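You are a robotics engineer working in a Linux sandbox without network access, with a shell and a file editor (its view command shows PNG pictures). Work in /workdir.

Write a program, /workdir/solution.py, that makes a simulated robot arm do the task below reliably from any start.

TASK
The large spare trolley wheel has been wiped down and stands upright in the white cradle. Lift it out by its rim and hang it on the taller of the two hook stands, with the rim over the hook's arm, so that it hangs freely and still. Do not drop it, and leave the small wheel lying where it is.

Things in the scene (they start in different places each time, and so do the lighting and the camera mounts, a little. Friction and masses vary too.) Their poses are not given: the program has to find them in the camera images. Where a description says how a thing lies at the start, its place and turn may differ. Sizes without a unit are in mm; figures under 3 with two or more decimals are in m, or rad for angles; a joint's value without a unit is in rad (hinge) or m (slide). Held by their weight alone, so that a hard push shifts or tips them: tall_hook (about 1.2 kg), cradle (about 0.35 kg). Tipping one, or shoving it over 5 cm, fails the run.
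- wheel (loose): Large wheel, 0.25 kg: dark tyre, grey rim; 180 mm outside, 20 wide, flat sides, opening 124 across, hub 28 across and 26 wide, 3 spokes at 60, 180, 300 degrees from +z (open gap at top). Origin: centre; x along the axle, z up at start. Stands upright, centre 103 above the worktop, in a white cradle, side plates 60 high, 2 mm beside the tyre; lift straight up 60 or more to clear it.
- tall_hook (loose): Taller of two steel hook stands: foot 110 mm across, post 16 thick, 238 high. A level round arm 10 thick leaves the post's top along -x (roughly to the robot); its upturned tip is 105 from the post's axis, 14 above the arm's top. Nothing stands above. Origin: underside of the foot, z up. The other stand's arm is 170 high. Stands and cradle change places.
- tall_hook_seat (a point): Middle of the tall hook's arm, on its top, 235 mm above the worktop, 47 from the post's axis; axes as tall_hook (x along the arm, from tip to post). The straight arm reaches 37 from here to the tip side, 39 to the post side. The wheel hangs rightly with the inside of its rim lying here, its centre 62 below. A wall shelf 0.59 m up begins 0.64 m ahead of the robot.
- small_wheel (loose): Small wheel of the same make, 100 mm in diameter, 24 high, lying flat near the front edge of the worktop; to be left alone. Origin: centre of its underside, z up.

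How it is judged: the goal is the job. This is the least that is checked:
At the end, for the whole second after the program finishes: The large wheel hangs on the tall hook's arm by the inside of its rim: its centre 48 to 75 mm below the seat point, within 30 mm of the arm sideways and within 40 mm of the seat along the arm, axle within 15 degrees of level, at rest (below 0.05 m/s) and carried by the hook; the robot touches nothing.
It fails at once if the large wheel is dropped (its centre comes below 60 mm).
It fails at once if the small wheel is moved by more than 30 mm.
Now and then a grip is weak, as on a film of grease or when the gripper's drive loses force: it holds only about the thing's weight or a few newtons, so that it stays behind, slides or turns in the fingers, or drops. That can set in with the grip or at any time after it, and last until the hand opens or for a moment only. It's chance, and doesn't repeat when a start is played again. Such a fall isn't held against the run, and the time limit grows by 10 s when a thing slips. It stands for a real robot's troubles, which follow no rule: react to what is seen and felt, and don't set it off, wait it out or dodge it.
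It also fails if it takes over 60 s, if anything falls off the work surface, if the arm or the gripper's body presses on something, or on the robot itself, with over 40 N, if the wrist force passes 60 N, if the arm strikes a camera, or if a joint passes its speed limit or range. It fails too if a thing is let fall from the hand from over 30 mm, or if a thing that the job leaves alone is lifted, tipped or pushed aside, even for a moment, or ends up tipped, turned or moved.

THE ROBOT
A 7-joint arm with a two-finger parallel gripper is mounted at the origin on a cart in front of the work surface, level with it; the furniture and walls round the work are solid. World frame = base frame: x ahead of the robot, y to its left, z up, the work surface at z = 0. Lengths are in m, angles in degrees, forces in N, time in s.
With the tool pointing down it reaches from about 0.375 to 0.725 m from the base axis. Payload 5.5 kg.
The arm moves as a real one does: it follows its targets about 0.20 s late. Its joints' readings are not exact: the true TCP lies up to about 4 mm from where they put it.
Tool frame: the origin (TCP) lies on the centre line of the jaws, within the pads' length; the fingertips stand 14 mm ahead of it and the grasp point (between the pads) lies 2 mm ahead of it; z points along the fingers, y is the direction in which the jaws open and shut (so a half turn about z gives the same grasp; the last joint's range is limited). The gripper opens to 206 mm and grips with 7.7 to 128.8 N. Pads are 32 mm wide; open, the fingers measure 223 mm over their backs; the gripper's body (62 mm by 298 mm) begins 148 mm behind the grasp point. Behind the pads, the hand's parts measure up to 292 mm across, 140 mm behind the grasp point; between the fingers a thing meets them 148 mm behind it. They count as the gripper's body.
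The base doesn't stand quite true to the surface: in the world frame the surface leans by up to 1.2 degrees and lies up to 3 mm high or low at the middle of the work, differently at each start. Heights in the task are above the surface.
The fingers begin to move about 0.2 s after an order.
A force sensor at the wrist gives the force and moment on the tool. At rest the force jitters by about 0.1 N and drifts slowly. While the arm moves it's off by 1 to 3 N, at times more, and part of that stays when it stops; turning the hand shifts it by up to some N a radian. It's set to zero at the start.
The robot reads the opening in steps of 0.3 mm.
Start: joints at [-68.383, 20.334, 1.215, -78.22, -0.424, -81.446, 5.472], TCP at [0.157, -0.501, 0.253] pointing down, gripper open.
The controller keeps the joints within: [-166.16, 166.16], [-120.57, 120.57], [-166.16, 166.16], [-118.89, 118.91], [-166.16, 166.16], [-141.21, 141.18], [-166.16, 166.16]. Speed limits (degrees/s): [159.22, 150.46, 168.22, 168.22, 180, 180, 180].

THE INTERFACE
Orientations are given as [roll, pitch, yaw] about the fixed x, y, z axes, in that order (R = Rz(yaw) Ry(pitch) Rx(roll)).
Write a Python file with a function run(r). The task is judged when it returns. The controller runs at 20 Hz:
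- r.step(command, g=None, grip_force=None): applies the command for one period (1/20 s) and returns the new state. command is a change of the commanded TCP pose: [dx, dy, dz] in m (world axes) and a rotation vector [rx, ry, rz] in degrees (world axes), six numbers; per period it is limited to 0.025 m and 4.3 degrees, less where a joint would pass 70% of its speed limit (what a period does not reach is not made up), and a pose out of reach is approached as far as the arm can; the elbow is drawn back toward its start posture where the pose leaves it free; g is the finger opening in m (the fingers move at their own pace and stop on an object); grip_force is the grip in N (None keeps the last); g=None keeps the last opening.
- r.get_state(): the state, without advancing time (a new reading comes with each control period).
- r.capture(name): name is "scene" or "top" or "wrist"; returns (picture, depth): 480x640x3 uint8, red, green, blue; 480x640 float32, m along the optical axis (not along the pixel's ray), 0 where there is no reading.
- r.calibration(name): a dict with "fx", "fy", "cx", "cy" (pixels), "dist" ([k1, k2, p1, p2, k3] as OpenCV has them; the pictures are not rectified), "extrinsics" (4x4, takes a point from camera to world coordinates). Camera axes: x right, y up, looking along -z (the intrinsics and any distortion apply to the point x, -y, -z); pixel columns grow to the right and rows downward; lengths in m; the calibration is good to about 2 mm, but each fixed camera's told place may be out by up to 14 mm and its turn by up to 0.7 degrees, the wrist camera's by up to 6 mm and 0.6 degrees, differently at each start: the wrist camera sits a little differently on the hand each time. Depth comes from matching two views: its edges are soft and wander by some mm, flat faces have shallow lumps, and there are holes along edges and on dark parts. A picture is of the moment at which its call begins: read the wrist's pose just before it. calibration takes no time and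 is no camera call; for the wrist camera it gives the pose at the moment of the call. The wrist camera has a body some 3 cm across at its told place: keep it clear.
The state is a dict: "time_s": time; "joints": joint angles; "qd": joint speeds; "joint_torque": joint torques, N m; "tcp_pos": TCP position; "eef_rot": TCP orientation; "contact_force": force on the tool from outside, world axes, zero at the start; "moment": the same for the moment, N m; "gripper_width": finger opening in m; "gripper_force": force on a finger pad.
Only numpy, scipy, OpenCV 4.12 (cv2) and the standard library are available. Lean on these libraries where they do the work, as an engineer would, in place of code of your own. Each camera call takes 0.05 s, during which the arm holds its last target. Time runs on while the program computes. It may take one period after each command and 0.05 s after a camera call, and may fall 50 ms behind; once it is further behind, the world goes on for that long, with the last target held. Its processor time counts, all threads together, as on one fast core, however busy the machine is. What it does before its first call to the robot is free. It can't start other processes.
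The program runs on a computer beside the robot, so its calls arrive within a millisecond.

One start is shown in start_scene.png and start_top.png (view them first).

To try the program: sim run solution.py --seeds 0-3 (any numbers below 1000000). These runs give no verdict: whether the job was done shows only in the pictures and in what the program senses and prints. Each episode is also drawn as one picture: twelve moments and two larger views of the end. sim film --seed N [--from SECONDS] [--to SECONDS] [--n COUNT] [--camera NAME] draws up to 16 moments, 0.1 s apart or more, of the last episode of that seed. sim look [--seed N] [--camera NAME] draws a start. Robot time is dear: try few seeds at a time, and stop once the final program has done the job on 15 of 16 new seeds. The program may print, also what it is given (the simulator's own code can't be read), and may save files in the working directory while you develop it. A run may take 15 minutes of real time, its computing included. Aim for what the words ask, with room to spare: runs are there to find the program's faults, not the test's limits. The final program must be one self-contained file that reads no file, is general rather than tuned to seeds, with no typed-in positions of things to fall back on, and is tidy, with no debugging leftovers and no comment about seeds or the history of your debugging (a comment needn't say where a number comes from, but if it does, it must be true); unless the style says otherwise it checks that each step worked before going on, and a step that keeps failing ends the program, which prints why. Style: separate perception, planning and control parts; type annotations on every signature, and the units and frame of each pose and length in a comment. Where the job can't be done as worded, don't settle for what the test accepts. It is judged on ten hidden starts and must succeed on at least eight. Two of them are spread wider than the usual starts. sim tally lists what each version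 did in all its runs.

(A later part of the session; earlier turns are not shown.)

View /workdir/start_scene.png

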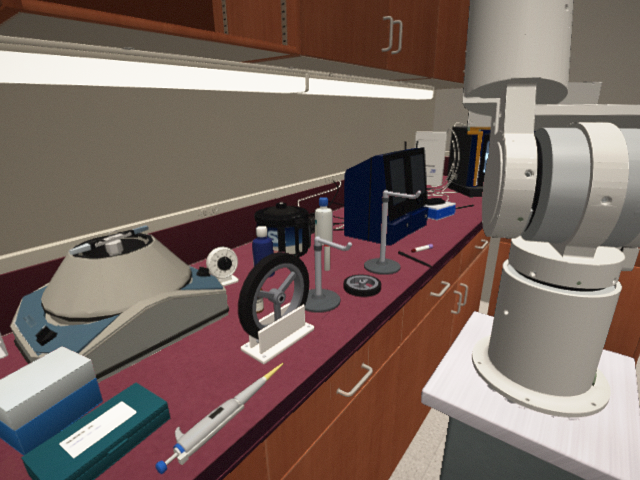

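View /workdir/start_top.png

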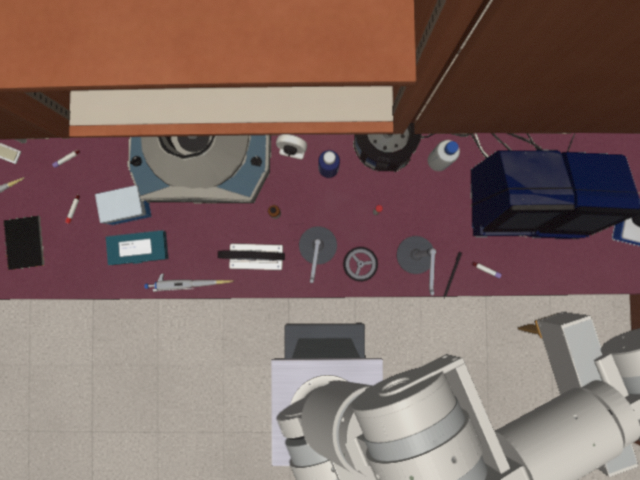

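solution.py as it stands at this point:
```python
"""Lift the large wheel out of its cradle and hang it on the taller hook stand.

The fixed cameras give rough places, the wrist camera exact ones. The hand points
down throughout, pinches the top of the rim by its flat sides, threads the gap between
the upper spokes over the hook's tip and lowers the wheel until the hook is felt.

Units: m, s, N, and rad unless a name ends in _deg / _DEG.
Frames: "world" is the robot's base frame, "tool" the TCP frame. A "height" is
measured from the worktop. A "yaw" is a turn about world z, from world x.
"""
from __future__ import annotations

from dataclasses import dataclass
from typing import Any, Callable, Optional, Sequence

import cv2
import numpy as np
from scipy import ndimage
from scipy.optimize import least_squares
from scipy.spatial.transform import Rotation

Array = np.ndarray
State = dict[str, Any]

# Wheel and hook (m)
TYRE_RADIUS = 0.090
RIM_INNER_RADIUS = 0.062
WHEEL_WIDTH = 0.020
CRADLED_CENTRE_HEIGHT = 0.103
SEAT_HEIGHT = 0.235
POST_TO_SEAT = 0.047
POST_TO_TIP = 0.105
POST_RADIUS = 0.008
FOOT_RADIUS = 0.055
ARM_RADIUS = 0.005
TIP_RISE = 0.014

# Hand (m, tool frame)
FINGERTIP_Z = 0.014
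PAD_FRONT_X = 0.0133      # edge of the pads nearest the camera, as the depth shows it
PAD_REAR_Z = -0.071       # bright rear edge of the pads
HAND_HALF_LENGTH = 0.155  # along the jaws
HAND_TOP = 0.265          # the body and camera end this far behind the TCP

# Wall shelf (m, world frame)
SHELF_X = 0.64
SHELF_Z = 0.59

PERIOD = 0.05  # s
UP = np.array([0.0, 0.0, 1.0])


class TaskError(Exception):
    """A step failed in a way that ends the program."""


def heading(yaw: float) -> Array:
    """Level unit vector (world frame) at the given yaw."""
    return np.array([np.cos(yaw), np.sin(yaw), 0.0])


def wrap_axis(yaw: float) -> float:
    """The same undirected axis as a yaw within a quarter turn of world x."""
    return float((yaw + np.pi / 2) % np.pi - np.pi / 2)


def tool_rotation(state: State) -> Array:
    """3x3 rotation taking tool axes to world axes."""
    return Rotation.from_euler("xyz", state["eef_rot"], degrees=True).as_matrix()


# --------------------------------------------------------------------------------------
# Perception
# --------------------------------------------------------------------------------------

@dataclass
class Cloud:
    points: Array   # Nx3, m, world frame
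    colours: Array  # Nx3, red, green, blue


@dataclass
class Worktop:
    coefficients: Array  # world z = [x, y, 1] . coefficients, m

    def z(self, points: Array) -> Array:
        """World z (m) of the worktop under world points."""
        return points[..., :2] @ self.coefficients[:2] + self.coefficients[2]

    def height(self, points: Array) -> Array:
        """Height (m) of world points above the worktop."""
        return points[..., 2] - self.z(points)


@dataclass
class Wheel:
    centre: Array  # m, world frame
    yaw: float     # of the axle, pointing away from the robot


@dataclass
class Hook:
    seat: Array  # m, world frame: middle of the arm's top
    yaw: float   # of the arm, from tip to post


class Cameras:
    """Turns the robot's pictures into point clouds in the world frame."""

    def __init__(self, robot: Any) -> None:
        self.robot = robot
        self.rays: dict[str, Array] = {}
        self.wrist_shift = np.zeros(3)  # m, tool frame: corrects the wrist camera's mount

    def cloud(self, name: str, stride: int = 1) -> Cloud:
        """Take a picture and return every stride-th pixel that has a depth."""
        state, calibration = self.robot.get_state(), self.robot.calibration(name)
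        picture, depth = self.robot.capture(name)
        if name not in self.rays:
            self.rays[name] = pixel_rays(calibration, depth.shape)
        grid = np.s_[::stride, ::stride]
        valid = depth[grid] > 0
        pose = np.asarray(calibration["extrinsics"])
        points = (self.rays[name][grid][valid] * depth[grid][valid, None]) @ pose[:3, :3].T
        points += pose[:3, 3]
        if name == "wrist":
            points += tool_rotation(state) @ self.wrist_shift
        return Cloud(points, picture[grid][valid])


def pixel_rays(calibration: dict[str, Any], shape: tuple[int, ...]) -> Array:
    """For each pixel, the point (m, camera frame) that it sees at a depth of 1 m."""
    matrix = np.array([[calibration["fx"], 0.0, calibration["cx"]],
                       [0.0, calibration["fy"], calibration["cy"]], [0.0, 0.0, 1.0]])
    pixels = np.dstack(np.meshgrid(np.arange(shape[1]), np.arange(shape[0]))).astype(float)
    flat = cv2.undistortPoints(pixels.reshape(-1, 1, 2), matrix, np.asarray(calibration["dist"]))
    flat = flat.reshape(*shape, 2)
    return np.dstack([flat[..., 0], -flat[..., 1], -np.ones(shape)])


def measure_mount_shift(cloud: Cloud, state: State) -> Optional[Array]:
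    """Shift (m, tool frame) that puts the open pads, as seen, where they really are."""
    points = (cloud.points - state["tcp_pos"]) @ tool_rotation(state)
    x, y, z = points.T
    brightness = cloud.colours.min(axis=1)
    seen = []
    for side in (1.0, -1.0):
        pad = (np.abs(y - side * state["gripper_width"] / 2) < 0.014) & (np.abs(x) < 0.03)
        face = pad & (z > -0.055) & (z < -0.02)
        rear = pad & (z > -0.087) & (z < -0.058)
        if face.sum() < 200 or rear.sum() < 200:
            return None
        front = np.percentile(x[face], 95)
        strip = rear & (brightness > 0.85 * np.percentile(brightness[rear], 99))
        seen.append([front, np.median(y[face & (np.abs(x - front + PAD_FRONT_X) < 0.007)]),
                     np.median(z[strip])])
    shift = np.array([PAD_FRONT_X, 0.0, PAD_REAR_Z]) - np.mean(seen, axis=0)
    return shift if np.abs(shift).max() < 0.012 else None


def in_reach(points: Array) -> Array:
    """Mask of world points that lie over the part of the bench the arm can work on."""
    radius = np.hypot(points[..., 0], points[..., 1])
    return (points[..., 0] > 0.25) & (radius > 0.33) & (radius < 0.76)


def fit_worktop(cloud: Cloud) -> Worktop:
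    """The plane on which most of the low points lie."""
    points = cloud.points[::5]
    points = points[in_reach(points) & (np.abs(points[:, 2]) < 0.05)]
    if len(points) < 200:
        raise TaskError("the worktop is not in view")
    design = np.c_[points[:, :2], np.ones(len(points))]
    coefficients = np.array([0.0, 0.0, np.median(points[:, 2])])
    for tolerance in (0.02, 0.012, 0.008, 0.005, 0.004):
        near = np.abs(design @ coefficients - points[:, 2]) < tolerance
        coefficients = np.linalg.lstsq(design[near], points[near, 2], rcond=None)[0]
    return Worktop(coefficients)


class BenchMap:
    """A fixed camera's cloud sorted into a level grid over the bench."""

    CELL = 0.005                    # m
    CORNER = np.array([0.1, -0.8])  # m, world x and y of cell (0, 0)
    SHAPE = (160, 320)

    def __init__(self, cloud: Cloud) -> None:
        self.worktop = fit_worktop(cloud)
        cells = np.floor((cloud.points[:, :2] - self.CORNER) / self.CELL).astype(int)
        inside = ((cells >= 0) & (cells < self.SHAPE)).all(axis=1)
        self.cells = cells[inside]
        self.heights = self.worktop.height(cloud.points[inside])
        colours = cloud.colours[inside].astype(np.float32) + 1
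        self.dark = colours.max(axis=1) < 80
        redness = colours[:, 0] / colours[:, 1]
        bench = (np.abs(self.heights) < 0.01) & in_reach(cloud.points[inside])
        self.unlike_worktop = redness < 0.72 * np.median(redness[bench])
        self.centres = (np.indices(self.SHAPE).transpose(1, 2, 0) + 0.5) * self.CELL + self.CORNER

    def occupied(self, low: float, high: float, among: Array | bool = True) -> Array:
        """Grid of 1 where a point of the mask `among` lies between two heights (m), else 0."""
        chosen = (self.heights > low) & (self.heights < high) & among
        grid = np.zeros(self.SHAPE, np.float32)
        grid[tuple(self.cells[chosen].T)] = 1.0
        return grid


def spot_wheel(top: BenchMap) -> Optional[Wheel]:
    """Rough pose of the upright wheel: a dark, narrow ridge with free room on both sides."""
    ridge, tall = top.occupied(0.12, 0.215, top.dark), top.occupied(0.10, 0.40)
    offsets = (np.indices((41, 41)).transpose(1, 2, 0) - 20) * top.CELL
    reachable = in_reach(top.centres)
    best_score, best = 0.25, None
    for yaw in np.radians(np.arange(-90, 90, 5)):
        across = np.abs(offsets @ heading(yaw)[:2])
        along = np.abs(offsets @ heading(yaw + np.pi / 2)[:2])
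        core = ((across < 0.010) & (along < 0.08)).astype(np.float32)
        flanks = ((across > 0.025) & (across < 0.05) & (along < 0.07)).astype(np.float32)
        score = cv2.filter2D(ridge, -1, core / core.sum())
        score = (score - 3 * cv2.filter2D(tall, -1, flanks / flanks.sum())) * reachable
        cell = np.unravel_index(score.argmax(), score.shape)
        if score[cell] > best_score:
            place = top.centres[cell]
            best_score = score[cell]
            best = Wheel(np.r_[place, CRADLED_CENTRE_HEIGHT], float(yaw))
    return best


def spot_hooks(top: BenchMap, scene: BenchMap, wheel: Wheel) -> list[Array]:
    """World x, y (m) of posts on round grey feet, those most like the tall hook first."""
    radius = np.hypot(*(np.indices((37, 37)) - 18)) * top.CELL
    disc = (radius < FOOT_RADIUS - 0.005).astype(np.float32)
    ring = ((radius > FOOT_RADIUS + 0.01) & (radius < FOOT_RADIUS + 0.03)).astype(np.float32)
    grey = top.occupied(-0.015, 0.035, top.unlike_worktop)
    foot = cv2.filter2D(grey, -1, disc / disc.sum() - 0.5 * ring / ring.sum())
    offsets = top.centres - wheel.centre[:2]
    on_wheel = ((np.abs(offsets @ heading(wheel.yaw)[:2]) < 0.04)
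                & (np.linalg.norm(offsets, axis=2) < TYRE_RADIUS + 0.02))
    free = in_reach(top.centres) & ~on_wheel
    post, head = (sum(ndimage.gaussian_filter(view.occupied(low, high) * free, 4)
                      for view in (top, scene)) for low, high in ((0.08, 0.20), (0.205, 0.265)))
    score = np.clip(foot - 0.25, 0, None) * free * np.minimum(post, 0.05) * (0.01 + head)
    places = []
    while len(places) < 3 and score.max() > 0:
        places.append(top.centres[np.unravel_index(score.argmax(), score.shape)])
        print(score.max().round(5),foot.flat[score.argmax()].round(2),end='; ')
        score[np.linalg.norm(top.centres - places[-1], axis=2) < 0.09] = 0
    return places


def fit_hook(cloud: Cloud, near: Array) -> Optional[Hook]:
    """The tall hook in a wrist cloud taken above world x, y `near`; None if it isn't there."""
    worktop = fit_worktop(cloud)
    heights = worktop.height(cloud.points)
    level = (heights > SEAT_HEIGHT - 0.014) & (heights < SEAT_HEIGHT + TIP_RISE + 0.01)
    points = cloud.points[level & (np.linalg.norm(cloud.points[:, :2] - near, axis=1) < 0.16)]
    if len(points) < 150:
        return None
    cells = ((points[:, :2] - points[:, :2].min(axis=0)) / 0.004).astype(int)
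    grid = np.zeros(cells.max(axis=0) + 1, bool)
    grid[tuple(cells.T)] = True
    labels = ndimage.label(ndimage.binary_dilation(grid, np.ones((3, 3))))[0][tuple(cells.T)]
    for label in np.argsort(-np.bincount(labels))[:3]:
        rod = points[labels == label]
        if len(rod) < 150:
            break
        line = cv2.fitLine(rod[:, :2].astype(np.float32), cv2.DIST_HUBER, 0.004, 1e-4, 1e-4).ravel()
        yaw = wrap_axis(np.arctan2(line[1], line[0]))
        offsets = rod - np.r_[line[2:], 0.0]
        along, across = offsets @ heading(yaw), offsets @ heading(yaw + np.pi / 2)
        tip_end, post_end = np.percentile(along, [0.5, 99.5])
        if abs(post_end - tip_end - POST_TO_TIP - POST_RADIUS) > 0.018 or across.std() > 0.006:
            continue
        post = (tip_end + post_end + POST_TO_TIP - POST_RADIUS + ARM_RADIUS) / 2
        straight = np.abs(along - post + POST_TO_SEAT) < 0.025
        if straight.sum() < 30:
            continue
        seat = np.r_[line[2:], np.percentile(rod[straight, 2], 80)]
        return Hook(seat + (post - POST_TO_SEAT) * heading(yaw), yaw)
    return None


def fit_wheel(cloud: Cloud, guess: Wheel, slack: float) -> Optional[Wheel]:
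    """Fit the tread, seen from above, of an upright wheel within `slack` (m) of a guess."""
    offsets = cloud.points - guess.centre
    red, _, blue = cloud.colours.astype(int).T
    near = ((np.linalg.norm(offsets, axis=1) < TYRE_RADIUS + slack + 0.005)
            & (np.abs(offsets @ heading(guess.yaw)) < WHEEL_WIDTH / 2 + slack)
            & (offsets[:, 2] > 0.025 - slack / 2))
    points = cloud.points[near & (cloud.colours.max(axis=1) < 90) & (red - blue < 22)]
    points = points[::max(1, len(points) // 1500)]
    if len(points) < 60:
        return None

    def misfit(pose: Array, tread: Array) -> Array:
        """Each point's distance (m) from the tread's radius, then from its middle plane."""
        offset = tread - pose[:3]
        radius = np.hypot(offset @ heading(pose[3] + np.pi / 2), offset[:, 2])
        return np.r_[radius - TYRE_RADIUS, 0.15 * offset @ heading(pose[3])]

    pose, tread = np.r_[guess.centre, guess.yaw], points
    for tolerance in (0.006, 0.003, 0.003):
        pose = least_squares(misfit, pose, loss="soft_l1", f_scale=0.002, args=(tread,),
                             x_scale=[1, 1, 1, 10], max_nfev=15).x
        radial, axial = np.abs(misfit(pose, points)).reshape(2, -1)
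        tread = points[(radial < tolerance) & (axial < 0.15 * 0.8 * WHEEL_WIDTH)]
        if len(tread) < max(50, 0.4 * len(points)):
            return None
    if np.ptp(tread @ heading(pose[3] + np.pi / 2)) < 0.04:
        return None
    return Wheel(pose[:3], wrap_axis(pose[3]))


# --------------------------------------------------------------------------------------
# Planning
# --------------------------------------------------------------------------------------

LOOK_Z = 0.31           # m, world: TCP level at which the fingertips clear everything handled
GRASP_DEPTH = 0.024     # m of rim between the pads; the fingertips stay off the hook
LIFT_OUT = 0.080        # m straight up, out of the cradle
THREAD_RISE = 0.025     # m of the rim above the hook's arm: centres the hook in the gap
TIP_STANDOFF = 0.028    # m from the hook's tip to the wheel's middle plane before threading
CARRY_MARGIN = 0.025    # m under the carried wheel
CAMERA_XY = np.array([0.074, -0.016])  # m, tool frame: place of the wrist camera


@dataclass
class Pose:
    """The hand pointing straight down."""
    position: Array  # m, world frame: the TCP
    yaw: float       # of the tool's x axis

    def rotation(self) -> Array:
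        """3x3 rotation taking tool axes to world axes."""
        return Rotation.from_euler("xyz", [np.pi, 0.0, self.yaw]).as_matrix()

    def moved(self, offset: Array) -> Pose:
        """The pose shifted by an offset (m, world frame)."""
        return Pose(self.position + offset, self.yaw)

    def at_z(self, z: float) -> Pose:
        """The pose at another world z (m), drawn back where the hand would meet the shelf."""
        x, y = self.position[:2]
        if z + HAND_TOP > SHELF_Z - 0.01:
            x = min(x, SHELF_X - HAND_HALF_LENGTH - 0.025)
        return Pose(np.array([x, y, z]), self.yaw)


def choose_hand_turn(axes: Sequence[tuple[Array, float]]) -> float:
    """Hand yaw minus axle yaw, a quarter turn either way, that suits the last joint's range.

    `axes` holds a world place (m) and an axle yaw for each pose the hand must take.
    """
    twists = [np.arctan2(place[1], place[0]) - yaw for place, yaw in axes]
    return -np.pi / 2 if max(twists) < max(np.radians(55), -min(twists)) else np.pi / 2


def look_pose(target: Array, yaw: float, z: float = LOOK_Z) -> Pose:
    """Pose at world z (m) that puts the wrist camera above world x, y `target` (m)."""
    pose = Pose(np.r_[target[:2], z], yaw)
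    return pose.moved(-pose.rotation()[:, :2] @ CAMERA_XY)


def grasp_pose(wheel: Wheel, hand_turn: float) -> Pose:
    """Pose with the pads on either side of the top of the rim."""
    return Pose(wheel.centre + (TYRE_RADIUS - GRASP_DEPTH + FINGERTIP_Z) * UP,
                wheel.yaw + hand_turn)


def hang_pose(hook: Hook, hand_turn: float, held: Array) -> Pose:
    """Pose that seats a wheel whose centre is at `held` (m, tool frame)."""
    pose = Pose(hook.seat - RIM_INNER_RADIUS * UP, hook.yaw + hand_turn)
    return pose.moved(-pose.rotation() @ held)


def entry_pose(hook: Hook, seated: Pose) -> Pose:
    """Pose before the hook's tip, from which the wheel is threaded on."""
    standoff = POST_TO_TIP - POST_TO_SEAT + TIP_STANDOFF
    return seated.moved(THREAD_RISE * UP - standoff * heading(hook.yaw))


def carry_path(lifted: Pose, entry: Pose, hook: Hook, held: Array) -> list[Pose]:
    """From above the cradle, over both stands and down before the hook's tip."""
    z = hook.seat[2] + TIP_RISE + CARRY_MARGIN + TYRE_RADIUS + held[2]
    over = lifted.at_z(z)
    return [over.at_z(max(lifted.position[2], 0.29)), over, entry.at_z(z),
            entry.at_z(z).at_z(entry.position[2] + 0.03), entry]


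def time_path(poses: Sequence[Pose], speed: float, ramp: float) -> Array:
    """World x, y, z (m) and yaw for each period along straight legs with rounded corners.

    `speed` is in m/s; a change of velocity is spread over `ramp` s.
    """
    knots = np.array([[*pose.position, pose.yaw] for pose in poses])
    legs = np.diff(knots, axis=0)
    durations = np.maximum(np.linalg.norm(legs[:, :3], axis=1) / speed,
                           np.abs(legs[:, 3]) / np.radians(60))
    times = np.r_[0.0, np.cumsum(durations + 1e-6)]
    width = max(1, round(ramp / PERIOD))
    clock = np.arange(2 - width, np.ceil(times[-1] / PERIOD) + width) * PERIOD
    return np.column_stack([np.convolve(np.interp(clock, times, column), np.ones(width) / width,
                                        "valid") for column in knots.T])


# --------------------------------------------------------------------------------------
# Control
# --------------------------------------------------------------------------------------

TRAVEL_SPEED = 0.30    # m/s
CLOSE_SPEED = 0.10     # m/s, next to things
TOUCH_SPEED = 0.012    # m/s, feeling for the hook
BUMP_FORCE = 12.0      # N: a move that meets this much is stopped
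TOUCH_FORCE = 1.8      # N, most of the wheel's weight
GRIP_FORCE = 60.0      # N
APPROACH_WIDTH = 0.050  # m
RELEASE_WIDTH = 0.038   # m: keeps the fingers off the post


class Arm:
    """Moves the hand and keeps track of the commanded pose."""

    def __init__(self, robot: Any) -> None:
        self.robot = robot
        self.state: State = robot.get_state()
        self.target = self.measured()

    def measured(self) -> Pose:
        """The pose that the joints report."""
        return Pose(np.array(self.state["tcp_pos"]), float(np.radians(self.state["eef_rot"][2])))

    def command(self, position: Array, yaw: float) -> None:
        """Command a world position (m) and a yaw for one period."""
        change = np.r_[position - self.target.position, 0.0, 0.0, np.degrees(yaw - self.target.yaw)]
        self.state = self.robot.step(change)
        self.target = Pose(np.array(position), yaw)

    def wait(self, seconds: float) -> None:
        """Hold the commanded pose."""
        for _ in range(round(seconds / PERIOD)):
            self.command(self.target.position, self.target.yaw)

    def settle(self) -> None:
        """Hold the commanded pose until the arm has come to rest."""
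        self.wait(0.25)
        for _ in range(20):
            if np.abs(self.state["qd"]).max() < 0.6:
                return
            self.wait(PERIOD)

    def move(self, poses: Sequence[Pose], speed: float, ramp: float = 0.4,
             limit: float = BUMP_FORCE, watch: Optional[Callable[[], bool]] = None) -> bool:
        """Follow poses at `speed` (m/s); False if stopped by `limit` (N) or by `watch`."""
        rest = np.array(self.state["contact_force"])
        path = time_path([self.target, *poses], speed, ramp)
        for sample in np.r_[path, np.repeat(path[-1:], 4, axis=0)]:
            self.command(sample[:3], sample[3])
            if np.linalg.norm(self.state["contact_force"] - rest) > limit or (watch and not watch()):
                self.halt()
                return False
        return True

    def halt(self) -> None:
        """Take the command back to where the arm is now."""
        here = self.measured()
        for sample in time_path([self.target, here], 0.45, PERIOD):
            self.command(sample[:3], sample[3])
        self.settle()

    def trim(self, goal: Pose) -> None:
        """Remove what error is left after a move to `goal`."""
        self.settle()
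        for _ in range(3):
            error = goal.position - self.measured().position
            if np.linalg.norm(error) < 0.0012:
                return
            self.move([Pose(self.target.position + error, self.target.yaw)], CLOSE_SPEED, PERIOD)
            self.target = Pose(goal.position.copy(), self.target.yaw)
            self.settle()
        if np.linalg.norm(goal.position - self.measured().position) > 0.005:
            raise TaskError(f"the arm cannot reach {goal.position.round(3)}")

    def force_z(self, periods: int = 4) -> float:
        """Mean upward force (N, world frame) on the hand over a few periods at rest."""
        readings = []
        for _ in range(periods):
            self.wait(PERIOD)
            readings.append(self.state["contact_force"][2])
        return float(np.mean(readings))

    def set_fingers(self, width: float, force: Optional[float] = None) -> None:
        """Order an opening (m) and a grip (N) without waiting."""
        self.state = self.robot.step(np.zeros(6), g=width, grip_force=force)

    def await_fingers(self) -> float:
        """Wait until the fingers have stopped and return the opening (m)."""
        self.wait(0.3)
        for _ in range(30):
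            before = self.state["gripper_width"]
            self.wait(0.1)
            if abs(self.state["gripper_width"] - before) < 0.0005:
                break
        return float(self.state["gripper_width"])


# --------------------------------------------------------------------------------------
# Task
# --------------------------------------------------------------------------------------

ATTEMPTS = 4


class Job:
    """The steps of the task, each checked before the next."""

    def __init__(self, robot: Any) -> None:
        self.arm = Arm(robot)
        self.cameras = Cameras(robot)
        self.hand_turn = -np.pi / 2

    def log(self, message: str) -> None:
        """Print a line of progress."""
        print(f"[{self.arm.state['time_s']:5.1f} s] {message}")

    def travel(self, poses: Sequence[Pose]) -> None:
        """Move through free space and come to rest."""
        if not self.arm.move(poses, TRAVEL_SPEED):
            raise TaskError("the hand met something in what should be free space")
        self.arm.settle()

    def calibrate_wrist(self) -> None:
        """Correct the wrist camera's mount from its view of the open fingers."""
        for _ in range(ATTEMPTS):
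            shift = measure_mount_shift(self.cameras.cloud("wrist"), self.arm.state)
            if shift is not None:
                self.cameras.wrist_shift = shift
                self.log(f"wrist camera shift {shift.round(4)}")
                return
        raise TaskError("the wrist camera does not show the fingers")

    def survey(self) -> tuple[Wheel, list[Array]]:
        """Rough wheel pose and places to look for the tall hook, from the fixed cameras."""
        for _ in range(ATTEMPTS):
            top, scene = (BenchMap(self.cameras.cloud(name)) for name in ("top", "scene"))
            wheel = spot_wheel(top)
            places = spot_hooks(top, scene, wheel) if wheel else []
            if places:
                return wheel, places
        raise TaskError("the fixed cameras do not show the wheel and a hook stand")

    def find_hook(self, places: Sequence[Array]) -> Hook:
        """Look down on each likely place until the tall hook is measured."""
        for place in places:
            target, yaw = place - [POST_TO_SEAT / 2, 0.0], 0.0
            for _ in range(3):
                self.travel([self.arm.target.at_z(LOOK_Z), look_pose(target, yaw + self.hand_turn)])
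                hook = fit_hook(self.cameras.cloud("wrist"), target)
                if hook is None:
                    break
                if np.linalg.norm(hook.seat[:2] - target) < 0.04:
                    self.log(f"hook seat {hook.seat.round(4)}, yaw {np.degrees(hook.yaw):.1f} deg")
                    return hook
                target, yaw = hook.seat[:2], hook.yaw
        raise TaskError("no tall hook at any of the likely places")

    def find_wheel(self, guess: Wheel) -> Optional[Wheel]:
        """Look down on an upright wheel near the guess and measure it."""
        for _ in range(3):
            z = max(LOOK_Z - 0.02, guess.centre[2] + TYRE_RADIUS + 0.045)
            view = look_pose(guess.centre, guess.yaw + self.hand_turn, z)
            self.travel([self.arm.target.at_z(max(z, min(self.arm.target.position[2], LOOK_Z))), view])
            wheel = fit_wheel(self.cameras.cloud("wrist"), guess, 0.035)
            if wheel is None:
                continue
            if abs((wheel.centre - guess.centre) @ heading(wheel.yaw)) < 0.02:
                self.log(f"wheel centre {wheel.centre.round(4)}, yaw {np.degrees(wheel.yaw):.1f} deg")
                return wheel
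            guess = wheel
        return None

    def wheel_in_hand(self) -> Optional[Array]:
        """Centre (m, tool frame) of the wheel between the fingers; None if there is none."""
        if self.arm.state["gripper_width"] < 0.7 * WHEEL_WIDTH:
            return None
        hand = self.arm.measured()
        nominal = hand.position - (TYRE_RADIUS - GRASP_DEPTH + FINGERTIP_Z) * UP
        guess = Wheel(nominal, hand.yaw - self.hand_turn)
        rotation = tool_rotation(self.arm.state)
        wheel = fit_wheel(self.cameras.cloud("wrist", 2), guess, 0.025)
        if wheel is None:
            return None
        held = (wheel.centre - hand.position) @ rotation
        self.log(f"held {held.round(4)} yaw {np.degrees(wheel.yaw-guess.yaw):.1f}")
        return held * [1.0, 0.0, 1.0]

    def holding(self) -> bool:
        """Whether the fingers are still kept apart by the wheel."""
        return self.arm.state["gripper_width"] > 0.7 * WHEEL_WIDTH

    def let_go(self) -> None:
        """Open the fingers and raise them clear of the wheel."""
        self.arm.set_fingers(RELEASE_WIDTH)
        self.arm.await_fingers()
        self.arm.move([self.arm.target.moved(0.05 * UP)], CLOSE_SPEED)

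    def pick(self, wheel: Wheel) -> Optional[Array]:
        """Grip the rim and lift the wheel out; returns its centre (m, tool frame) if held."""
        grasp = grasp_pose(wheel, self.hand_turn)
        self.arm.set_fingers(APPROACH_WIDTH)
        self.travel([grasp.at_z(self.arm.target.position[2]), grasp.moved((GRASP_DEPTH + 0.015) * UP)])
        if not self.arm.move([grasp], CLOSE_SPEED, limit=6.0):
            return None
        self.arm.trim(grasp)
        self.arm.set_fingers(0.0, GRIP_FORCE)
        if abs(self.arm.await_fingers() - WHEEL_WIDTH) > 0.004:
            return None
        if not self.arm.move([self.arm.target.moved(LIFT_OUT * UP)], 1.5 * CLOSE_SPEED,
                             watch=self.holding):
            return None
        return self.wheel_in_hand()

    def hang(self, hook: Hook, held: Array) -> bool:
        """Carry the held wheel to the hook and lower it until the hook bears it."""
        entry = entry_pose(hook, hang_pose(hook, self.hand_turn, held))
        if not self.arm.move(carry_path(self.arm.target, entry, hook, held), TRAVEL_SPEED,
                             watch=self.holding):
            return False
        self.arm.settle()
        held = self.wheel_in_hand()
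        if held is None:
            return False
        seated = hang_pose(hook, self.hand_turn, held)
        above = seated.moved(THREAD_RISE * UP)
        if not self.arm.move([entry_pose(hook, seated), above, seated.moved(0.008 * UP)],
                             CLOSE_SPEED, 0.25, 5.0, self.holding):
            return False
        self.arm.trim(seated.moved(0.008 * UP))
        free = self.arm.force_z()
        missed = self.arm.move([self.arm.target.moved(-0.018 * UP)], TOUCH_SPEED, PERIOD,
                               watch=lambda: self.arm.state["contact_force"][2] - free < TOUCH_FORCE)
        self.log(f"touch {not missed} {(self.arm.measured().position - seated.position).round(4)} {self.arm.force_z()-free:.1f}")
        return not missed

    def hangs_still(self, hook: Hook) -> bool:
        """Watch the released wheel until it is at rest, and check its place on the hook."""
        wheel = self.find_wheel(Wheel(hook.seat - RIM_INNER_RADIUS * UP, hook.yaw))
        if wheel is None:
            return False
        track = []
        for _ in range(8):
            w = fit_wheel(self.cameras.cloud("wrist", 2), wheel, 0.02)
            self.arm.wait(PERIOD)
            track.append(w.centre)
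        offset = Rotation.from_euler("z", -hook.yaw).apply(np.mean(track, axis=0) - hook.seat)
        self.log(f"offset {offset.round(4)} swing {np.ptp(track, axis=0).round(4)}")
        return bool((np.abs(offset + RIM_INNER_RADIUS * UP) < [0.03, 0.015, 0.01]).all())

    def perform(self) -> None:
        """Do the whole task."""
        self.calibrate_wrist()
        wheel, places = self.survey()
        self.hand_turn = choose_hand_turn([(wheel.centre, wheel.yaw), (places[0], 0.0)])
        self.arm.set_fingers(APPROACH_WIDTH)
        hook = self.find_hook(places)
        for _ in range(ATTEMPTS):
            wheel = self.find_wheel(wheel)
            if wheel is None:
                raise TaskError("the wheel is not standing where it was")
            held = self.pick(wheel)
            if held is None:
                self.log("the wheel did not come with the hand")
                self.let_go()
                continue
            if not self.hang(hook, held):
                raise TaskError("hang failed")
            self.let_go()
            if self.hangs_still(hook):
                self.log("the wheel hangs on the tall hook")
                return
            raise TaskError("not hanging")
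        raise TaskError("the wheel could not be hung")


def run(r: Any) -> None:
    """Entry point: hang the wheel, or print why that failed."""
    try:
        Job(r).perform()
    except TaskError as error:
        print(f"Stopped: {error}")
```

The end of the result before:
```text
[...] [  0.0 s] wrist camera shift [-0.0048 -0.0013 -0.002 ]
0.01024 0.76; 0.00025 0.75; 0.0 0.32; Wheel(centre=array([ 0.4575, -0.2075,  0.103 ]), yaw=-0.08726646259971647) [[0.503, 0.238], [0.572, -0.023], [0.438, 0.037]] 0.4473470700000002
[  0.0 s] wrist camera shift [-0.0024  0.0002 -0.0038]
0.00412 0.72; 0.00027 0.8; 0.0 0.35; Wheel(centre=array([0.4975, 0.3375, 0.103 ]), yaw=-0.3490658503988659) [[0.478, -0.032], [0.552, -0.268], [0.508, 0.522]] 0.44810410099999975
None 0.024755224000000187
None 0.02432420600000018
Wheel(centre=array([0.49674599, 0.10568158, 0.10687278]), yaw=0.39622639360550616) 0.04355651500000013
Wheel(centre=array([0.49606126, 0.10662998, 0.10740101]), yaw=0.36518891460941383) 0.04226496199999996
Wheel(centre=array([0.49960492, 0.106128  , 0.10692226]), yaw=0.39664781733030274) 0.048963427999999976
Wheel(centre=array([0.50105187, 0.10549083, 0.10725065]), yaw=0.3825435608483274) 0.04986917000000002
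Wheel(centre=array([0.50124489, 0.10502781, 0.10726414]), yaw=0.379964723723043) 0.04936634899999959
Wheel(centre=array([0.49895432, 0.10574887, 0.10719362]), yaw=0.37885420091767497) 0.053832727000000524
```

```bash
cd /workdir; python3 - <<'E'
s=open('solution.py').read()
s=s.replace("        print(score.max().round(5),foot.flat[score.argmax()].round(2),end='; ')\n","")
s=s.replace('''def look_pose(''','''def round_base(start: Pose, end: Pose) -> list[Pose]:
    """Poses from `start` to `end`, bowed outward where a straight leg would near the base."""
    least = min(BASE_BERTH, np.hypot(*start.position[:2]), np.hypot(*end.position[:2]))
    poses = []
    for share in np.linspace(0, 1, 7)[1:]:
        position = start.position + share * (end.position - start.position)
        position[:2] *= max(1.0, least / np.hypot(*position[:2]))
        poses.append(Pose(position, start.yaw + share * (end.yaw - start.yaw)))
    return poses


def look_pose(''')
s=s.replace("CAMERA_XY =","BASE_BERTH = 0.42       # m from the base axis\nCAMERA_XY =")
s=s.replace('''over, entry.at_z(z),
''','''over, *round_base(over, entry.at_z(z)),
''')
s=s.replace('''                self.travel([self.arm.target.at_z(LOOK_Z), look_pose(target, yaw + self.hand_turn)])
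''','''                self.cross_to(look_pose(target, yaw + self.hand_turn))
''')
s=s.replace('''            z = max(LOOK_Z - 0.02, guess.centre[2] + TYRE_RADIUS + 0.045)
            view = look_pose(guess.centre, guess.yaw + self.hand_turn, z)
            self.travel([self.arm.target.at_z(max(z, min(self.arm.target.position[2], LOOK_Z))), view])
''','''            self.cross_to(look_pose(guess.centre, guess.yaw + self.hand_turn))
''')
s=s.replace('''    def calibrate_wrist''','''    def cross_to(self, goal: Pose) -> None:
        """Rise to the goal's level and go there above the things on the bench."""
        risen = self.arm.target.at_z(goal.position[2])
        self.travel([risen, *round_base(risen, goal)])

    def calibrate_wrist''')
open('solution.py','w').write(s)
E
cat > go.sh <<'E'
cd /workdir; cat solution.py rec.py > dev.py; sim run dev.py --seeds $1
E
sh go.sh 0-2
```

```text
seed 0: ran (25.16 s, 0.21 s of it while the program computed)
  peaks (forces smoothed over 0.04 s; joint_speed as a share of its limit): {'wrist_N': 35.19, 'joint_speed': 0.47}
  printed:
    [  0.0 s] wrist camera shift [ 0.0026 -0.0011  0.002 ]
    [  5.6 s] hook seat [0.4436 0.2907 0.2384], yaw -13.9 deg
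    [  8.0 s] wheel centre [0.5003 0.1034 0.1042], yaw 22.1 deg
    [ 13.0 s] held [-0.0008  0.0005  0.0805] yaw 1.5
    [ 16.9 s] held [-0.0007  0.0004  0.0804] yaw 1.6
    [ 20.2 s] touch True [ 0.0002 -0.0003 -0.0004] 34.0
    [ 23.0 s] wheel centre [0.4455 0.2912 0.1763], yaw -13.5 deg
    [ 23.9 s] offset [ 0.0018  0.0009 -0.0621] swing [0.0004 0.0004 0.0001]
    [ 23.9 s] the wheel hangs on the tall hook
    /workdir/rec/15017516.pkl max|j| [ 68.  26.  30.  93.   9. 110. 151.]
seed 1: ran (28.1 s, 0.45 s of it while the program computed)
  peaks (forces smoothed over 0.04 s; joint_speed as a share of its limit): {'wrist_N': 31.71, 'joint_speed': 0.31}
  printed:
    [  0.0 s] wrist camera shift [0.0017 0.0044 0.0011]
    [  4.0 s] hook seat [ 0.3828 -0.2521  0.2358], yaw 14.0 deg
    [  7.2 s] wheel centre [0.445  0.1335 0.1017], yaw 18.2 deg
    [ 13.5 s] held [0.     0.     0.0806] yaw 1.0
    [ 18.0 s] held [-0.0002  0.0002  0.0805] yaw 0.3
    [ 22.2 s] touch True [ 0.0005 -0.0009 -0.0008] 20.5
    [ 25.9 s] wheel centre [ 0.3843 -0.2512  0.1734], yaw 14.0 deg
    [ 26.8 s] offset [ 0.0015  0.0003 -0.0623] swing [0.0004 0.0007 0.0001]
    [ 26.8 s] the wheel hangs on the tall hook
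    /workdir/rec/15022127.pkl max|j| [ 68.  20.  20.  96.   2. 108. 111.]
seed 2: ran (34.35 s, 0.2 s of it while the program computed)
  peaks (forces smoothed over 0.04 s; joint_speed as a share of its limit): {'wrist_N': 4.68, 'joint_speed': 0.36}
  printed:
    [  0.0 s] wrist camera shift [ 0.0038 -0.001  -0.0014]
    [  5.2 s] hook seat [ 0.5017 -0.0349  0.2306], yaw -11.0 deg
    [  8.0 s] wheel centre [0.4178 0.1929 0.1014], yaw -28.4 deg
    [ 14.3 s] the wheel did not come with the hand
    [ 17.4 s] wheel centre [0.4181 0.1921 0.1016], yaw -28.7 deg
    [ 22.3 s] held [0.0008 0.0008 0.0783] yaw 1.7
    [ 25.2 s] held [0.0005 0.0007 0.0785] yaw 1.0
    [ 29.4 s] touch True [-0.0004 -0.0005  0.0003] 6.2
    [ 32.2 s] wheel centre [ 0.5019 -0.0353  0.1687], yaw -11.5 deg
    [ 33.0 s] offset [ 0.0002 -0.0004 -0.0619] swing [0.0003 0.0003 0.0001]
    [ 33.0 s] the wheel hangs on the tall hook
    /workdir/rec/15028068.pkl max|j| [ 68.  21.  27.  97.   8. 107.  92.]
seed 0 drawn, picture: /workdir/pics/film_10_0.png
seed 1 drawn, picture: /workdir/pics/film_10_1.png
seed 2 drawn, picture: /workdir/pics/film_10_2.png
3 run
```

View /workdir/pics/film_10_2.png

```bash
cd /workdir; cat > lg.py <<'E'
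import pickle,sys,numpy as np
np.set_printoptions(suppress=True,linewidth=200)
log,shots=pickle.load(open(f'rec/{sys.argv[1]}.pkl','rb'));a,b=map(float,sys.argv[2:4]);st=int(sys.argv[4]) if len(sys.argv)>4 else 1
for s,c,g in log[::st]:
    if a<=s['time_s']<=b:print(f"{s['time_s']:.2f}",(s['tcp_pos']*1000).round(1),(c[:3]*1000).round(1),s['contact_force'].round(1),round(s['gripper_width']*1000,1),round(s['gripper_force'],1),np.abs(s['qd']).max().round(1),g if g is not None else '')
E
python3 lg.py 15017516 17 21.2; echo; python3 lg.py 15028068 9 14.5 2
```

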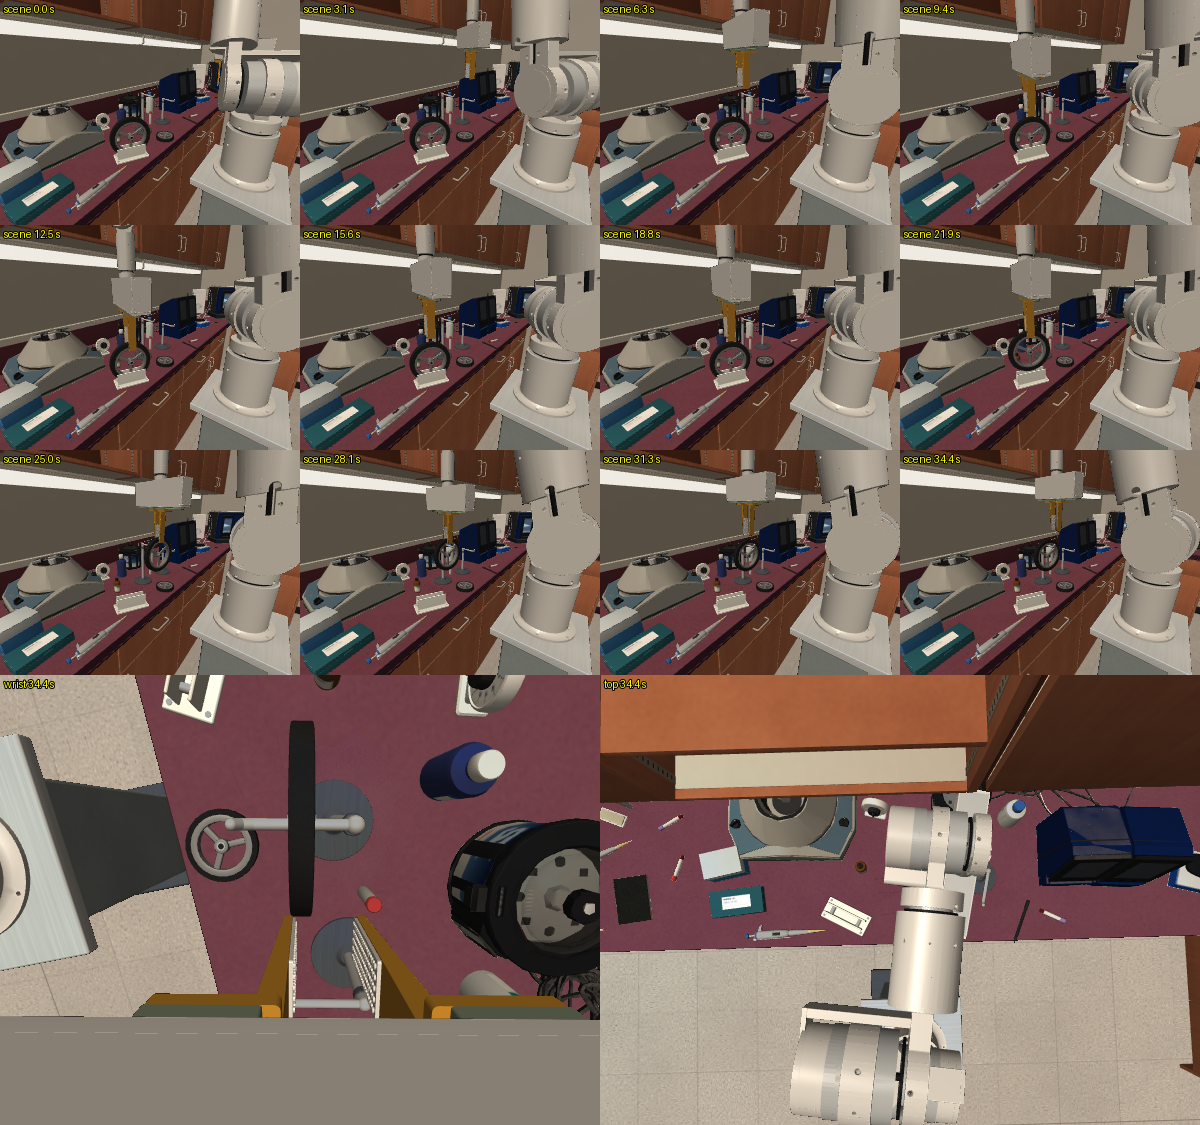

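```text
17.01 [359.8 309.9 282. ] [ 1.9 -0.5 -0. ] [ 2.1 -1.2 -1.9] 20.1 59.9 0.8 
17.06 [360.1 310.  282.1] [ 2.9 -0.7 -0. ] [ 2.1 -1.3 -1.7] 20.1 59.9 1.5 
17.11 [360.6 310.3 282.2] [ 3.9 -0.9 -0. ] [ 1.7 -1.2 -1.3] 20.1 59.9 2.8 
17.16 [361.6 310.8 282.2] [ 4.8 -1.2 -0. ] [ 1.  -0.7 -1.7] 20.1 59.9 4.4 
17.21 [363.3 311.4 282.2] [ 4.9 -1.2  0. ] [ 0.7 -0.7 -2.3] 20.1 59.9 6.1 
17.26 [366.5 311.7 282.3] [ 4.9 -1.2  0. ] [ 0.6 -0.7 -2. ] 20.1 59.9 7.7 
17.31 [370.9 311.5 282.4] [ 4.9 -1.2  0. ] [ 0.5 -0.4 -2.1] 20.1 59.9 9.3 
17.36 [375.9 310.5 282.4] [ 4.9 -1.2  0. ] [ 1.6 -0.6 -2.1] 20.1 59.9 10.2 
17.41 [380.9 308.5 282.4] [ 4.9 -1.2  0. ] [ 1.7 -0.9 -2.3] 20.1 59.9 10.8 
17.46 [385.8 306.4 282.3] [ 4.9 -1.2  0. ] [ 1.9 -1.  -2.5] 20.1 59.9 11.0 
17.51 [390.8 304.4 282.2] [ 4.9 -1.2  0. ] [ 2.1 -0.9 -2.7] 20.1 59.9 10.8 
17.56 [395.7 302.6 282.1] [ 4.9 -1.2  0. ] [ 1.8 -0.4 -3.1] 20.1 59.9 10.4 
17.61 [400.5 301.  282. ] [ 4.9 -1.2  0. ] [ 2.2 -0.4 -2.4] 20.1 59.9 10.6 
17.66 [405.2 299.4 282. ] [ 4.9 -1.2  0. ] [ 1.5 -0.3 -1.9] 20.1 59.9 10.8 
17.71 [410.  297.9 282.1] [ 4.9 -1.2  0. ] [ 1.1 -0.8 -2.1] 20.1 59.9 11.2 
17.76 [414.8 296.4 282.1] [ 4.9 -1.2  0. ] [ 1.5 -0.9 -2.3] 20.1 59.9 11.3 
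17.81 [419.6 295.  282.2] [ 4.1 -1.  -0.8] [ 1.9 -1.1 -1.9] 20.1 59.9 11.5 
17.86 [424.5 293.5 282.3] [ 3.1 -0.8 -1.8] [ 2.2 -0.6 -2.2] 20.1 59.9 11.4 
17.91 [429.3 292.2 282.2] [ 2.2 -0.5 -2.8] [ 2.4 -0.7 -1.8] 20.1 59.9 10.3 
17.96 [433.8 291.2 281.7] [ 1.2 -0.3 -3.4] [ 2.7 -0.3 -0.7] 20.1 59.9 7.8 
18.01 [437.1 290.4 280.5] [ 0.2 -0.1 -3.4] [ 3.2 -0.6 -1.2] 20.1 59.9 6.2 
18.06 [438.6 289.2 278.4] [ 0.   0.  -2.6] [ 2.1 -1.6 -1.8] 20.1 59.9 4.9 
18.11 [440.  289.  276.2] [ 0.   0.  -1.6] [ 1.7 -1.7 -2. ] 20.1 59.9 7.2 
18.16 [442.  289.8 273.9] [ 0.   0.  -0.6] [ 2.7 -0.9 -2.2] 20.1 59.9 9.4 
18.21 [442.9 290.4 271.4] [0. 0. 0.] [ 2.4 -0.9 -2.3] 20.1 59.9 7.5 
18.26 [442.6 290.2 269.1] [0. 0. 0.] [ 2.2 -1.  -2.4] 20.1 59.9 6.1 
18.31 [442.  289.7 267.2] [0. 0. 0.] [ 1.9 -1.1 -2.5] 20.1 59.9 4.6 
18.36 [441.8 289.2 266.2] [0. 0. 0.] [ 1.8 -1.4 -2.2] 20.1 59.9 2.4 
18.41 [442.  289.  265.7] [0. 0. 0.] [ 1.9 -1.6 -2.1] 20.1 59.9 1.5 
18.46 [442.4 289.3 265.7] [0. 0. 0.] [ 2.3 -1.2 -1.6] 20.1 59.9 1.1 
18.51 [442.7 289.7 265.7] [0. 0. 0.] [ 2.1 -0.9 -1.6] 20.1 59.9 0.7 
18.56 [442.8 290.1 265.7] [0. 0. 0.] [ 1.9 -0.9 -1.5] 20.1 59.9 0.6 
18.61 [442.9 290.3 265.7] [0. 0. 0.] [ 2.  -0.9 -1.8] 20.1 59.9 0.4 
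18.66 [443.1 290.3 265.7] [0. 0. 0.] [ 2.1 -0.9 -2. ] 20.1 59.9 0.5 
18.71 [443.2 290.2 265.7] [0. 0. 0.] [ 2.1 -0.9 -1.8] 20.1 59.9 0.5 
18.76 [443.4 290.  265.7] [0. 0. 0.] [ 2.  -1.  -1.8] 20.1 59.9 0.5 
18.81 [443.6 289.9 265.7] [0. 0. 0.] [ 2.1 -0.8 -1.8] 20.1 59.9 0.5 
18.86 [443.7 289.9 265.7] [ 0.   0.  -0.6] [ 2.  -0.9 -1.9] 20.1 59.9 0.4 
18.91 [443.7 289.8 265.6] [ 0.   0.  -0.6] [ 2.2 -1.1 -1.8] 20.1 59.9 0.3 
18.96 [443.8 289.8 265.4] [ 0.   0.  -0.6] [ 2.2 -1.  -1.8] 20.1 59.9 0.8 
19.01 [443.7 289.8 265. ] [ 0.   0.  -0.6] [ 2.  -1.2 -2. ] 20.1 59.9 1.2 
19.06 [443.7 289.7 264.6] [ 0.   0.  -0.6] [ 2.1 -1.1 -1.7] 20.1 59.9 1.6 
19.11 [443.6 289.6 264. ] [ 0.   0.  -0.6] [ 2.  -1.1 -1.7] 20.1 59.9 1.7 
19.16 [443.5 289.6 263.3] [ 0.   0.  -0.6] [ 1.9 -1.  -1.7] 20.1 59.9 1.7 
19.21 [443.4 289.5 262.6] [ 0.   0.  -0.6] [ 1.9 -0.8 -1.7] 20.1 59.9 1.7 
19.26 [443.4 289.5 261.9] [ 0.   0.  -0.6] [ 1.8 -0.8 -2. ] 20.1 59.9 1.8 
19.31 [443.4 289.5 261.3] [ 0.   0.  -0.6] [ 1.8 -0.9 -2.1] 20.1 59.9 1.8 
19.36 [443.4 289.5 260.7] [ 0.   0.  -0.6] [ 1.8 -1.1 -2.4] 20.1 59.9 1.9 
19.41 [443.4 289.5 260.2] [ 0.   0.  -0.6] [ 1.9 -1.  -2.1] 20.1 59.9 1.8 
19.46 [443.5 289.6 259.6] [ 0.   0.  -0.6] [ 1.9 -0.9 -1.9] 20.1 59.9 1.7 
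19.51 [443.5 289.6 259.1] [ 0.   0.  -0.6] [ 2.2 -1.  -1.8] 20.1 59.9 1.8 
19.56 [443.5 289.6 258.5] [ 0.   0.  -0.6] [ 2.3 -0.9 -1.8] 20.1 59.9 1.8 
19.61 [443.5 289.6 257.9] [ 0.   0.  -0.6] [ 2.3 -0.6 -2. ] 20.1 59.9 1.8 
19.66 [443.5 289.6 257.3] [ 0.   0.  -0.6] [ 2.  -0.5 -1.7] 20.1 59.9 1.7 
19.71 [443.5 289.6 256.7] [ 0.   0.  -0.6] [ 0.8 -1.1  6.9] 20.1 59.9 1.5 
19.76 [443.5 289.6 256.5] [ 0.1 -0.3  2.7] [-2.1 -1.7 26.7] 20.1 59.9 0.6 
19.81 [443.6 289.6 256.4] [0. 0. 0.] [-4.  -0.7 28.2] 20.1 59.9 0.1 
19.86 [443.6 289.6 256.4] [0. 0. 0.] [-4.  -0.8 28.3] 20.1 59.9 0.0 
19.91 [443.6 289.6 256.4] [0. 0. 0.] [-4.  -0.8 28.2] 20.1 59.9 0.1 
19.96 [443.6 289.6 256.4] [0. 0. 0.] [-5.  -0.2 29.1] 20.1 59.9 0.3 
20.01 [443.6 289.6 256.4] [0. 0. 0.] [-5.3 -1.8 30.2] 20.1 59.9 0.4 
20.06 [443.6 289.6 256.4] [0. 0. 0.] [-6.  -2.2 31. ] 20.1 59.9 0.3 
20.11 [443.6 289.6 256.4] [0. 0. 0.] [-6.8 -2.3 31.9] 20.1 59.9 0.2 
20.16 [443.6 289.6 256.4] [0. 0. 0.] [-7.2 -2.5 32.5] 20.1 59.9 0.2 
20.21 [443.6 289.6 256.4] [0. 0. 0.] [-7.5 -2.8 33.1] 20.1 59.9 0.1 
20.26 [443.6 289.6 256.4] [0. 0. 0.] [-7.7 -3.  33.6] 20.1 59.9 0.2 0.038
20.31 [443.7 289.6 256.4] [0. 0. 0.] [-8.2 -2.2 33.3] 20.1 59.9 0.2 
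20.36 [443.7 289.6 256.4] [0. 0. 0.] [-8.5 -2.6 33.6] 20.1 59.9 0.2 
20.41 [443.7 289.7 256.4] [0. 0. 0.] [-8.9 -2.9 34. ] 20.1 59.9 0.1 
20.46 [443.8 289.6 256.3] [0. 0. 0.] [3.2 0.1 2.2] 25.5 0.0 0.2 
20.51 [443.9 289.5 256.3] [0. 0. 0.] [ 2.5 -0.7  1. ] 33.3 0.0 0.3 
20.56 [443.9 289.4 256.3] [0. 0. 0.] [ 2.4 -0.8  0.4] 36.3 0.0 0.3 
20.61 [443.9 289.4 256.3] [0. 0. 0.] [ 2.3 -0.9  0.1] 37.4 0.0 0.2 
20.66 [443.9 289.4 256.3] [0. 0. 0.] [ 2.2 -0.9 -0. ] 37.7 0.0 0.2 
20.71 [444.  289.4 256.3] [0. 0. 0.] [ 2.3 -0.9 -0.1] 37.9 0.0 0.2 
20.76 [444.  289.4 256.2] [0. 0. 0.] [ 2.3 -0.9  0.1] 37.9 0.0 0.1 
20.81 [444.  289.5 256.2] [0.  0.  0.6] [ 2.2 -0.9  0. ] 37.9 0.0 0.2 
20.86 [444.  289.5 256.2] [0.  0.  1.2] [ 2.3 -1.   0.2] 37.9 0.0 0.2 
20.91 [444.  289.5 256.2] [0.  0.  1.9] [ 2.2 -0.9  0. ] 37.9 0.0 0.2 
20.96 [443.9 289.5 256.2] [0.  0.  2.5] [ 2.9 -0.5  0.2] 37.9 0.0 1.2 
21.01 [443.2 288.9 256.4] [0.  0.  3.1] [ 2.  -0.7 -0.5] 37.9 0.0 4.8 
21.06 [442.3 288.2 257.2] [0.  0.  3.7] [ 1.7 -1.5 -0.8] 37.9 0.0 6.5 
21.11 [442.  288.  258.8] [0.  0.  4.4] [ 2.4 -1.1 -0.6] 37.9 0.0 7.8 
21.16 [442.2 288.2 261.5] [0. 0. 5.] [ 2.3 -1.  -0.9] 37.9 0.0 9.2 

9.00 [415.8 197.1 227.4] [0. 0. 0.] [-2.2  1.6 -1.4] 50.1 0.0 11.9 
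9.10 [416.7 195.7 222.9] [0. 0. 0.] [-1.5  1.4 -0.7] 50.1 0.0 4.8 
9.20 [418.5 194.7 222.5] [0. 0. 0.] [-1.   1.4 -0.5] 50.1 0.0 4.0 
9.30 [419.2 193.7 222.4] [0. 0. 0.] [-1.1  1.2  0. ] 50.1 0.0 3.4 
9.40 [419.2 192.8 222.1] [0. 0. 0.] [-1.3  1.5  0.1] 50.1 0.0 3.1 
9.50 [418.9 192.  221.5] [0. 0. 0.] [-1.3  1.2 -0.1] 50.1 0.0 2.9 
9.60 [418.5 191.3 221. ] [0. 0. 0.] [-1.1  0.9  0.1] 50.1 0.0 2.8 
9.70 [417.6 191.5 220.4] [0. 0. 0.] [-1.1  1.3  0.2] 50.1 0.0 2.7 
9.80 [416.9 191.4 220. ] [0. 0. 0.] [-1.2  1.4  0.1] 50.1 0.0 2.5 
9.90 [416.4 191.3 219.6] [0. 0. 0.] [-1.4  1.3 -0.2] 50.1 0.0 2.5 
10.00 [416.7 191.6 219.8] [0. 0. 0.] [-1.5  1.4  0.1] 50.1 0.0 2.3 
10.10 [417.5 192.2 220.4] [0. 0. 0.] [-1.1  1.4 -0.2] 50.1 0.0 2.2 
10.20 [417.8 192.4 220.7] [0. 0. 0.] [-1.3  1.3 -0. ] 50.1 0.0 2.2 
10.30 [417.9 192.5 220.7] [0. 0. 0.] [-1.2  1.3 -0.3] 50.1 0.0 2.1 
10.40 [417.9 192.5 220.7] [ 0.   0.  -0.6] [-1.3  1.3 -0.3] 50.1 0.0 2.0 
10.50 [417.8 192.5 220.6] [ 0.   0.  -1.9] [-1.2  1.4  0.1] 50.1 0.0 2.0 
10.60 [418.6 193.  219.9] [ 0.   0.  -3.1] [-1.6  1.2  0. ] 50.1 0.0 4.1 
10.70 [421.  194.3 217.9] [ 0.   0.  -4.4] [-0.4  2.3  1.1] 50.1 0.0 7.4 
10.80 [420.7 194.2 211.7] [ 0.   0.  -4.3] [-1.2  1.3  1.1] 50.1 0.0 10.7 
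10.90 [418.7 193.  202.4] [ 0.  0. -3.] [-1.3  1.2  0.8] 50.1 0.0 12.2 
11.00 [417.1 192.1 193.4] [ 0.   0.  -1.8] [-1.5  1.2 -0.7] 50.1 0.0 10.5 
11.10 [416.9 192.  187.2] [ 0.   0.  -0.5] [-1.8  1.4 -0.4] 50.1 0.0 7.5 
11.20 [417.4 192.3 183.8] [0. 0. 0.] [-1.2  1.6 -0.1] 50.1 0.0 4.0 
11.30 [417.8 192.5 182.6] [0. 0. 0.] [-1.4  1.5  0.1] 50.1 0.0 1.6 
11.40 [418.1 192.7 182.4] [0. 0. 0.] [-1.3  1.3  0.2] 50.1 0.0 1.5 
11.50 [418.  192.6 182.2] [0. 0. 0.] [-1.4  1.2  0.2] 50.1 0.0 1.5 
11.60 [417.8 192.5 181.9] [0. 0. 0.] [-1.4  1.4  0.1] 50.1 0.0 1.4 
11.70 [417.4 192.3 181.6] [0. 0. 0.] [-1.3  1.4  0.1] 50.1 0.0 1.4 
11.80 [417.1 192.1 181.3] [0. 0. 0.] [-1.3  1.4  0.2] 50.1 0.0 1.3 
11.90 [416.8 191.9 181.1] [0. 0. 0.] [-1.2  1.3  0.3] 50.1 0.0 1.2 
12.00 [416.6 191.8 180.9] [0. 0. 0.] [-1.1  1.3  0.3] 50.1 0.0 1.2 
12.10 [416.4 191.7 180.8] [0. 0. 0.] [-1.2  1.3 -0. ] 50.1 0.0 1.2 
12.20 [416.9 192.  181.1] [0. 0. 0.] [-1.   1.2  0.1] 50.1 0.0 1.1 
12.30 [417.6 192.4 181.5] [0. 0. 0.] [-1.   1.4  0.2] 50.1 0.0 1.1 
12.40 [417.8 192.5 181.7] [0. 0. 0.] [-1.1  1.4  0.1] 50.1 0.0 1.0 
12.50 [417.8 192.5 181.7] [0. 0. 0.] [-1.2  1.2 -0.1] 50.1 0.0 1.0 
12.60 [417.9 192.5 181.7] [0. 0. 0.] [-1.2  1.2 -0.1] 50.1 0.0 0.9 0.0
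12.70 [417.9 192.6 181.7] [0. 0. 0.] [-1.1  1.1  0.2] 50.1 0.0 0.9 
12.80 [418.  192.6 181.7] [0. 0. 0.] [-1.1  1.3 -0.1] 44.4 0.0 0.9 
12.90 [418.  192.6 181.8] [0. 0. 0.] [-5.2  3.   0.4] 22.2 0.2 0.8 
13.00 [418.  192.7 181.8] [0. 0. 0.] [-1.3  1.2  0.2] 20.1 59.9 0.8 
13.10 [418.  192.7 181.8] [0. 0. 0.] [-1.4  1.3  0.2] 20.1 59.9 0.8 
13.20 [418.1 192.7 181.8] [0.  0.  1.9] [-1.4  1.1 -0.5] 20.6 6.4 0.7 
13.30 [418.8 193.  182.3] [0.  0.  3.7] [-1.5  1.5 -0.8] 20.6 5.7 2.0 
13.40 [418.4 192.8 184.6] [0.  0.  5.6] [-1.2  1.3 -1.2] 20.6 5.7 9.7 
13.50 [417.2 192.2 190.2] [0.  0.  7.5] [-1.2  1.4 -2.7] 20.1 5.6 14.1 
13.60 [417.1 192.4 201.4] [0.  0.  7.5] [-1.8  0.6 -2.4] 19.8 5.7 18.9 
13.70 [417.8 193.1 216.1] [ -0.3  -0.1 -22.5] [-1.5  0.7 -0.3] 3.5 0.0 20.8 
13.80 [421.2 195.2 226.1] [0. 0. 0.] [-0.3  2.   5.1] 0.5 0.0 2.2 
13.90 [421. 195. 221.] [0. 0. 0.] [-0.1  2.1  1.3] 0.5 0.0 12.9 
14.00 [416.  192.  212.7] [0. 0. 0.] [-2.5  0.5 -1.2] 0.5 0.0 7.4 
14.10 [414.9 191.4 209.3] [0. 0. 0.] [-0.6  1.6 -0. ] 0.5 0.0 2.3 
14.20 [415.7 191.6 208.6] [0. 0. 0.] [-1.1  1.4  0.1] 0.5 0.0 1.1 
14.30 [416.  191.4 208.4] [0. 0. 0.] [-1.   1.5 -0. ] 0.5 0.0 0.7 
14.40 [416.1 191.4 208.4] [0. 0. 0.] [-1.2  1.3 -0. ] 0.5 0.0 0.5 0.038
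14.50 [416.7 191.7 208.6] [0. 0. 0.] [-1.2  1.3  0. ] 0.5 0.0 0.8
```

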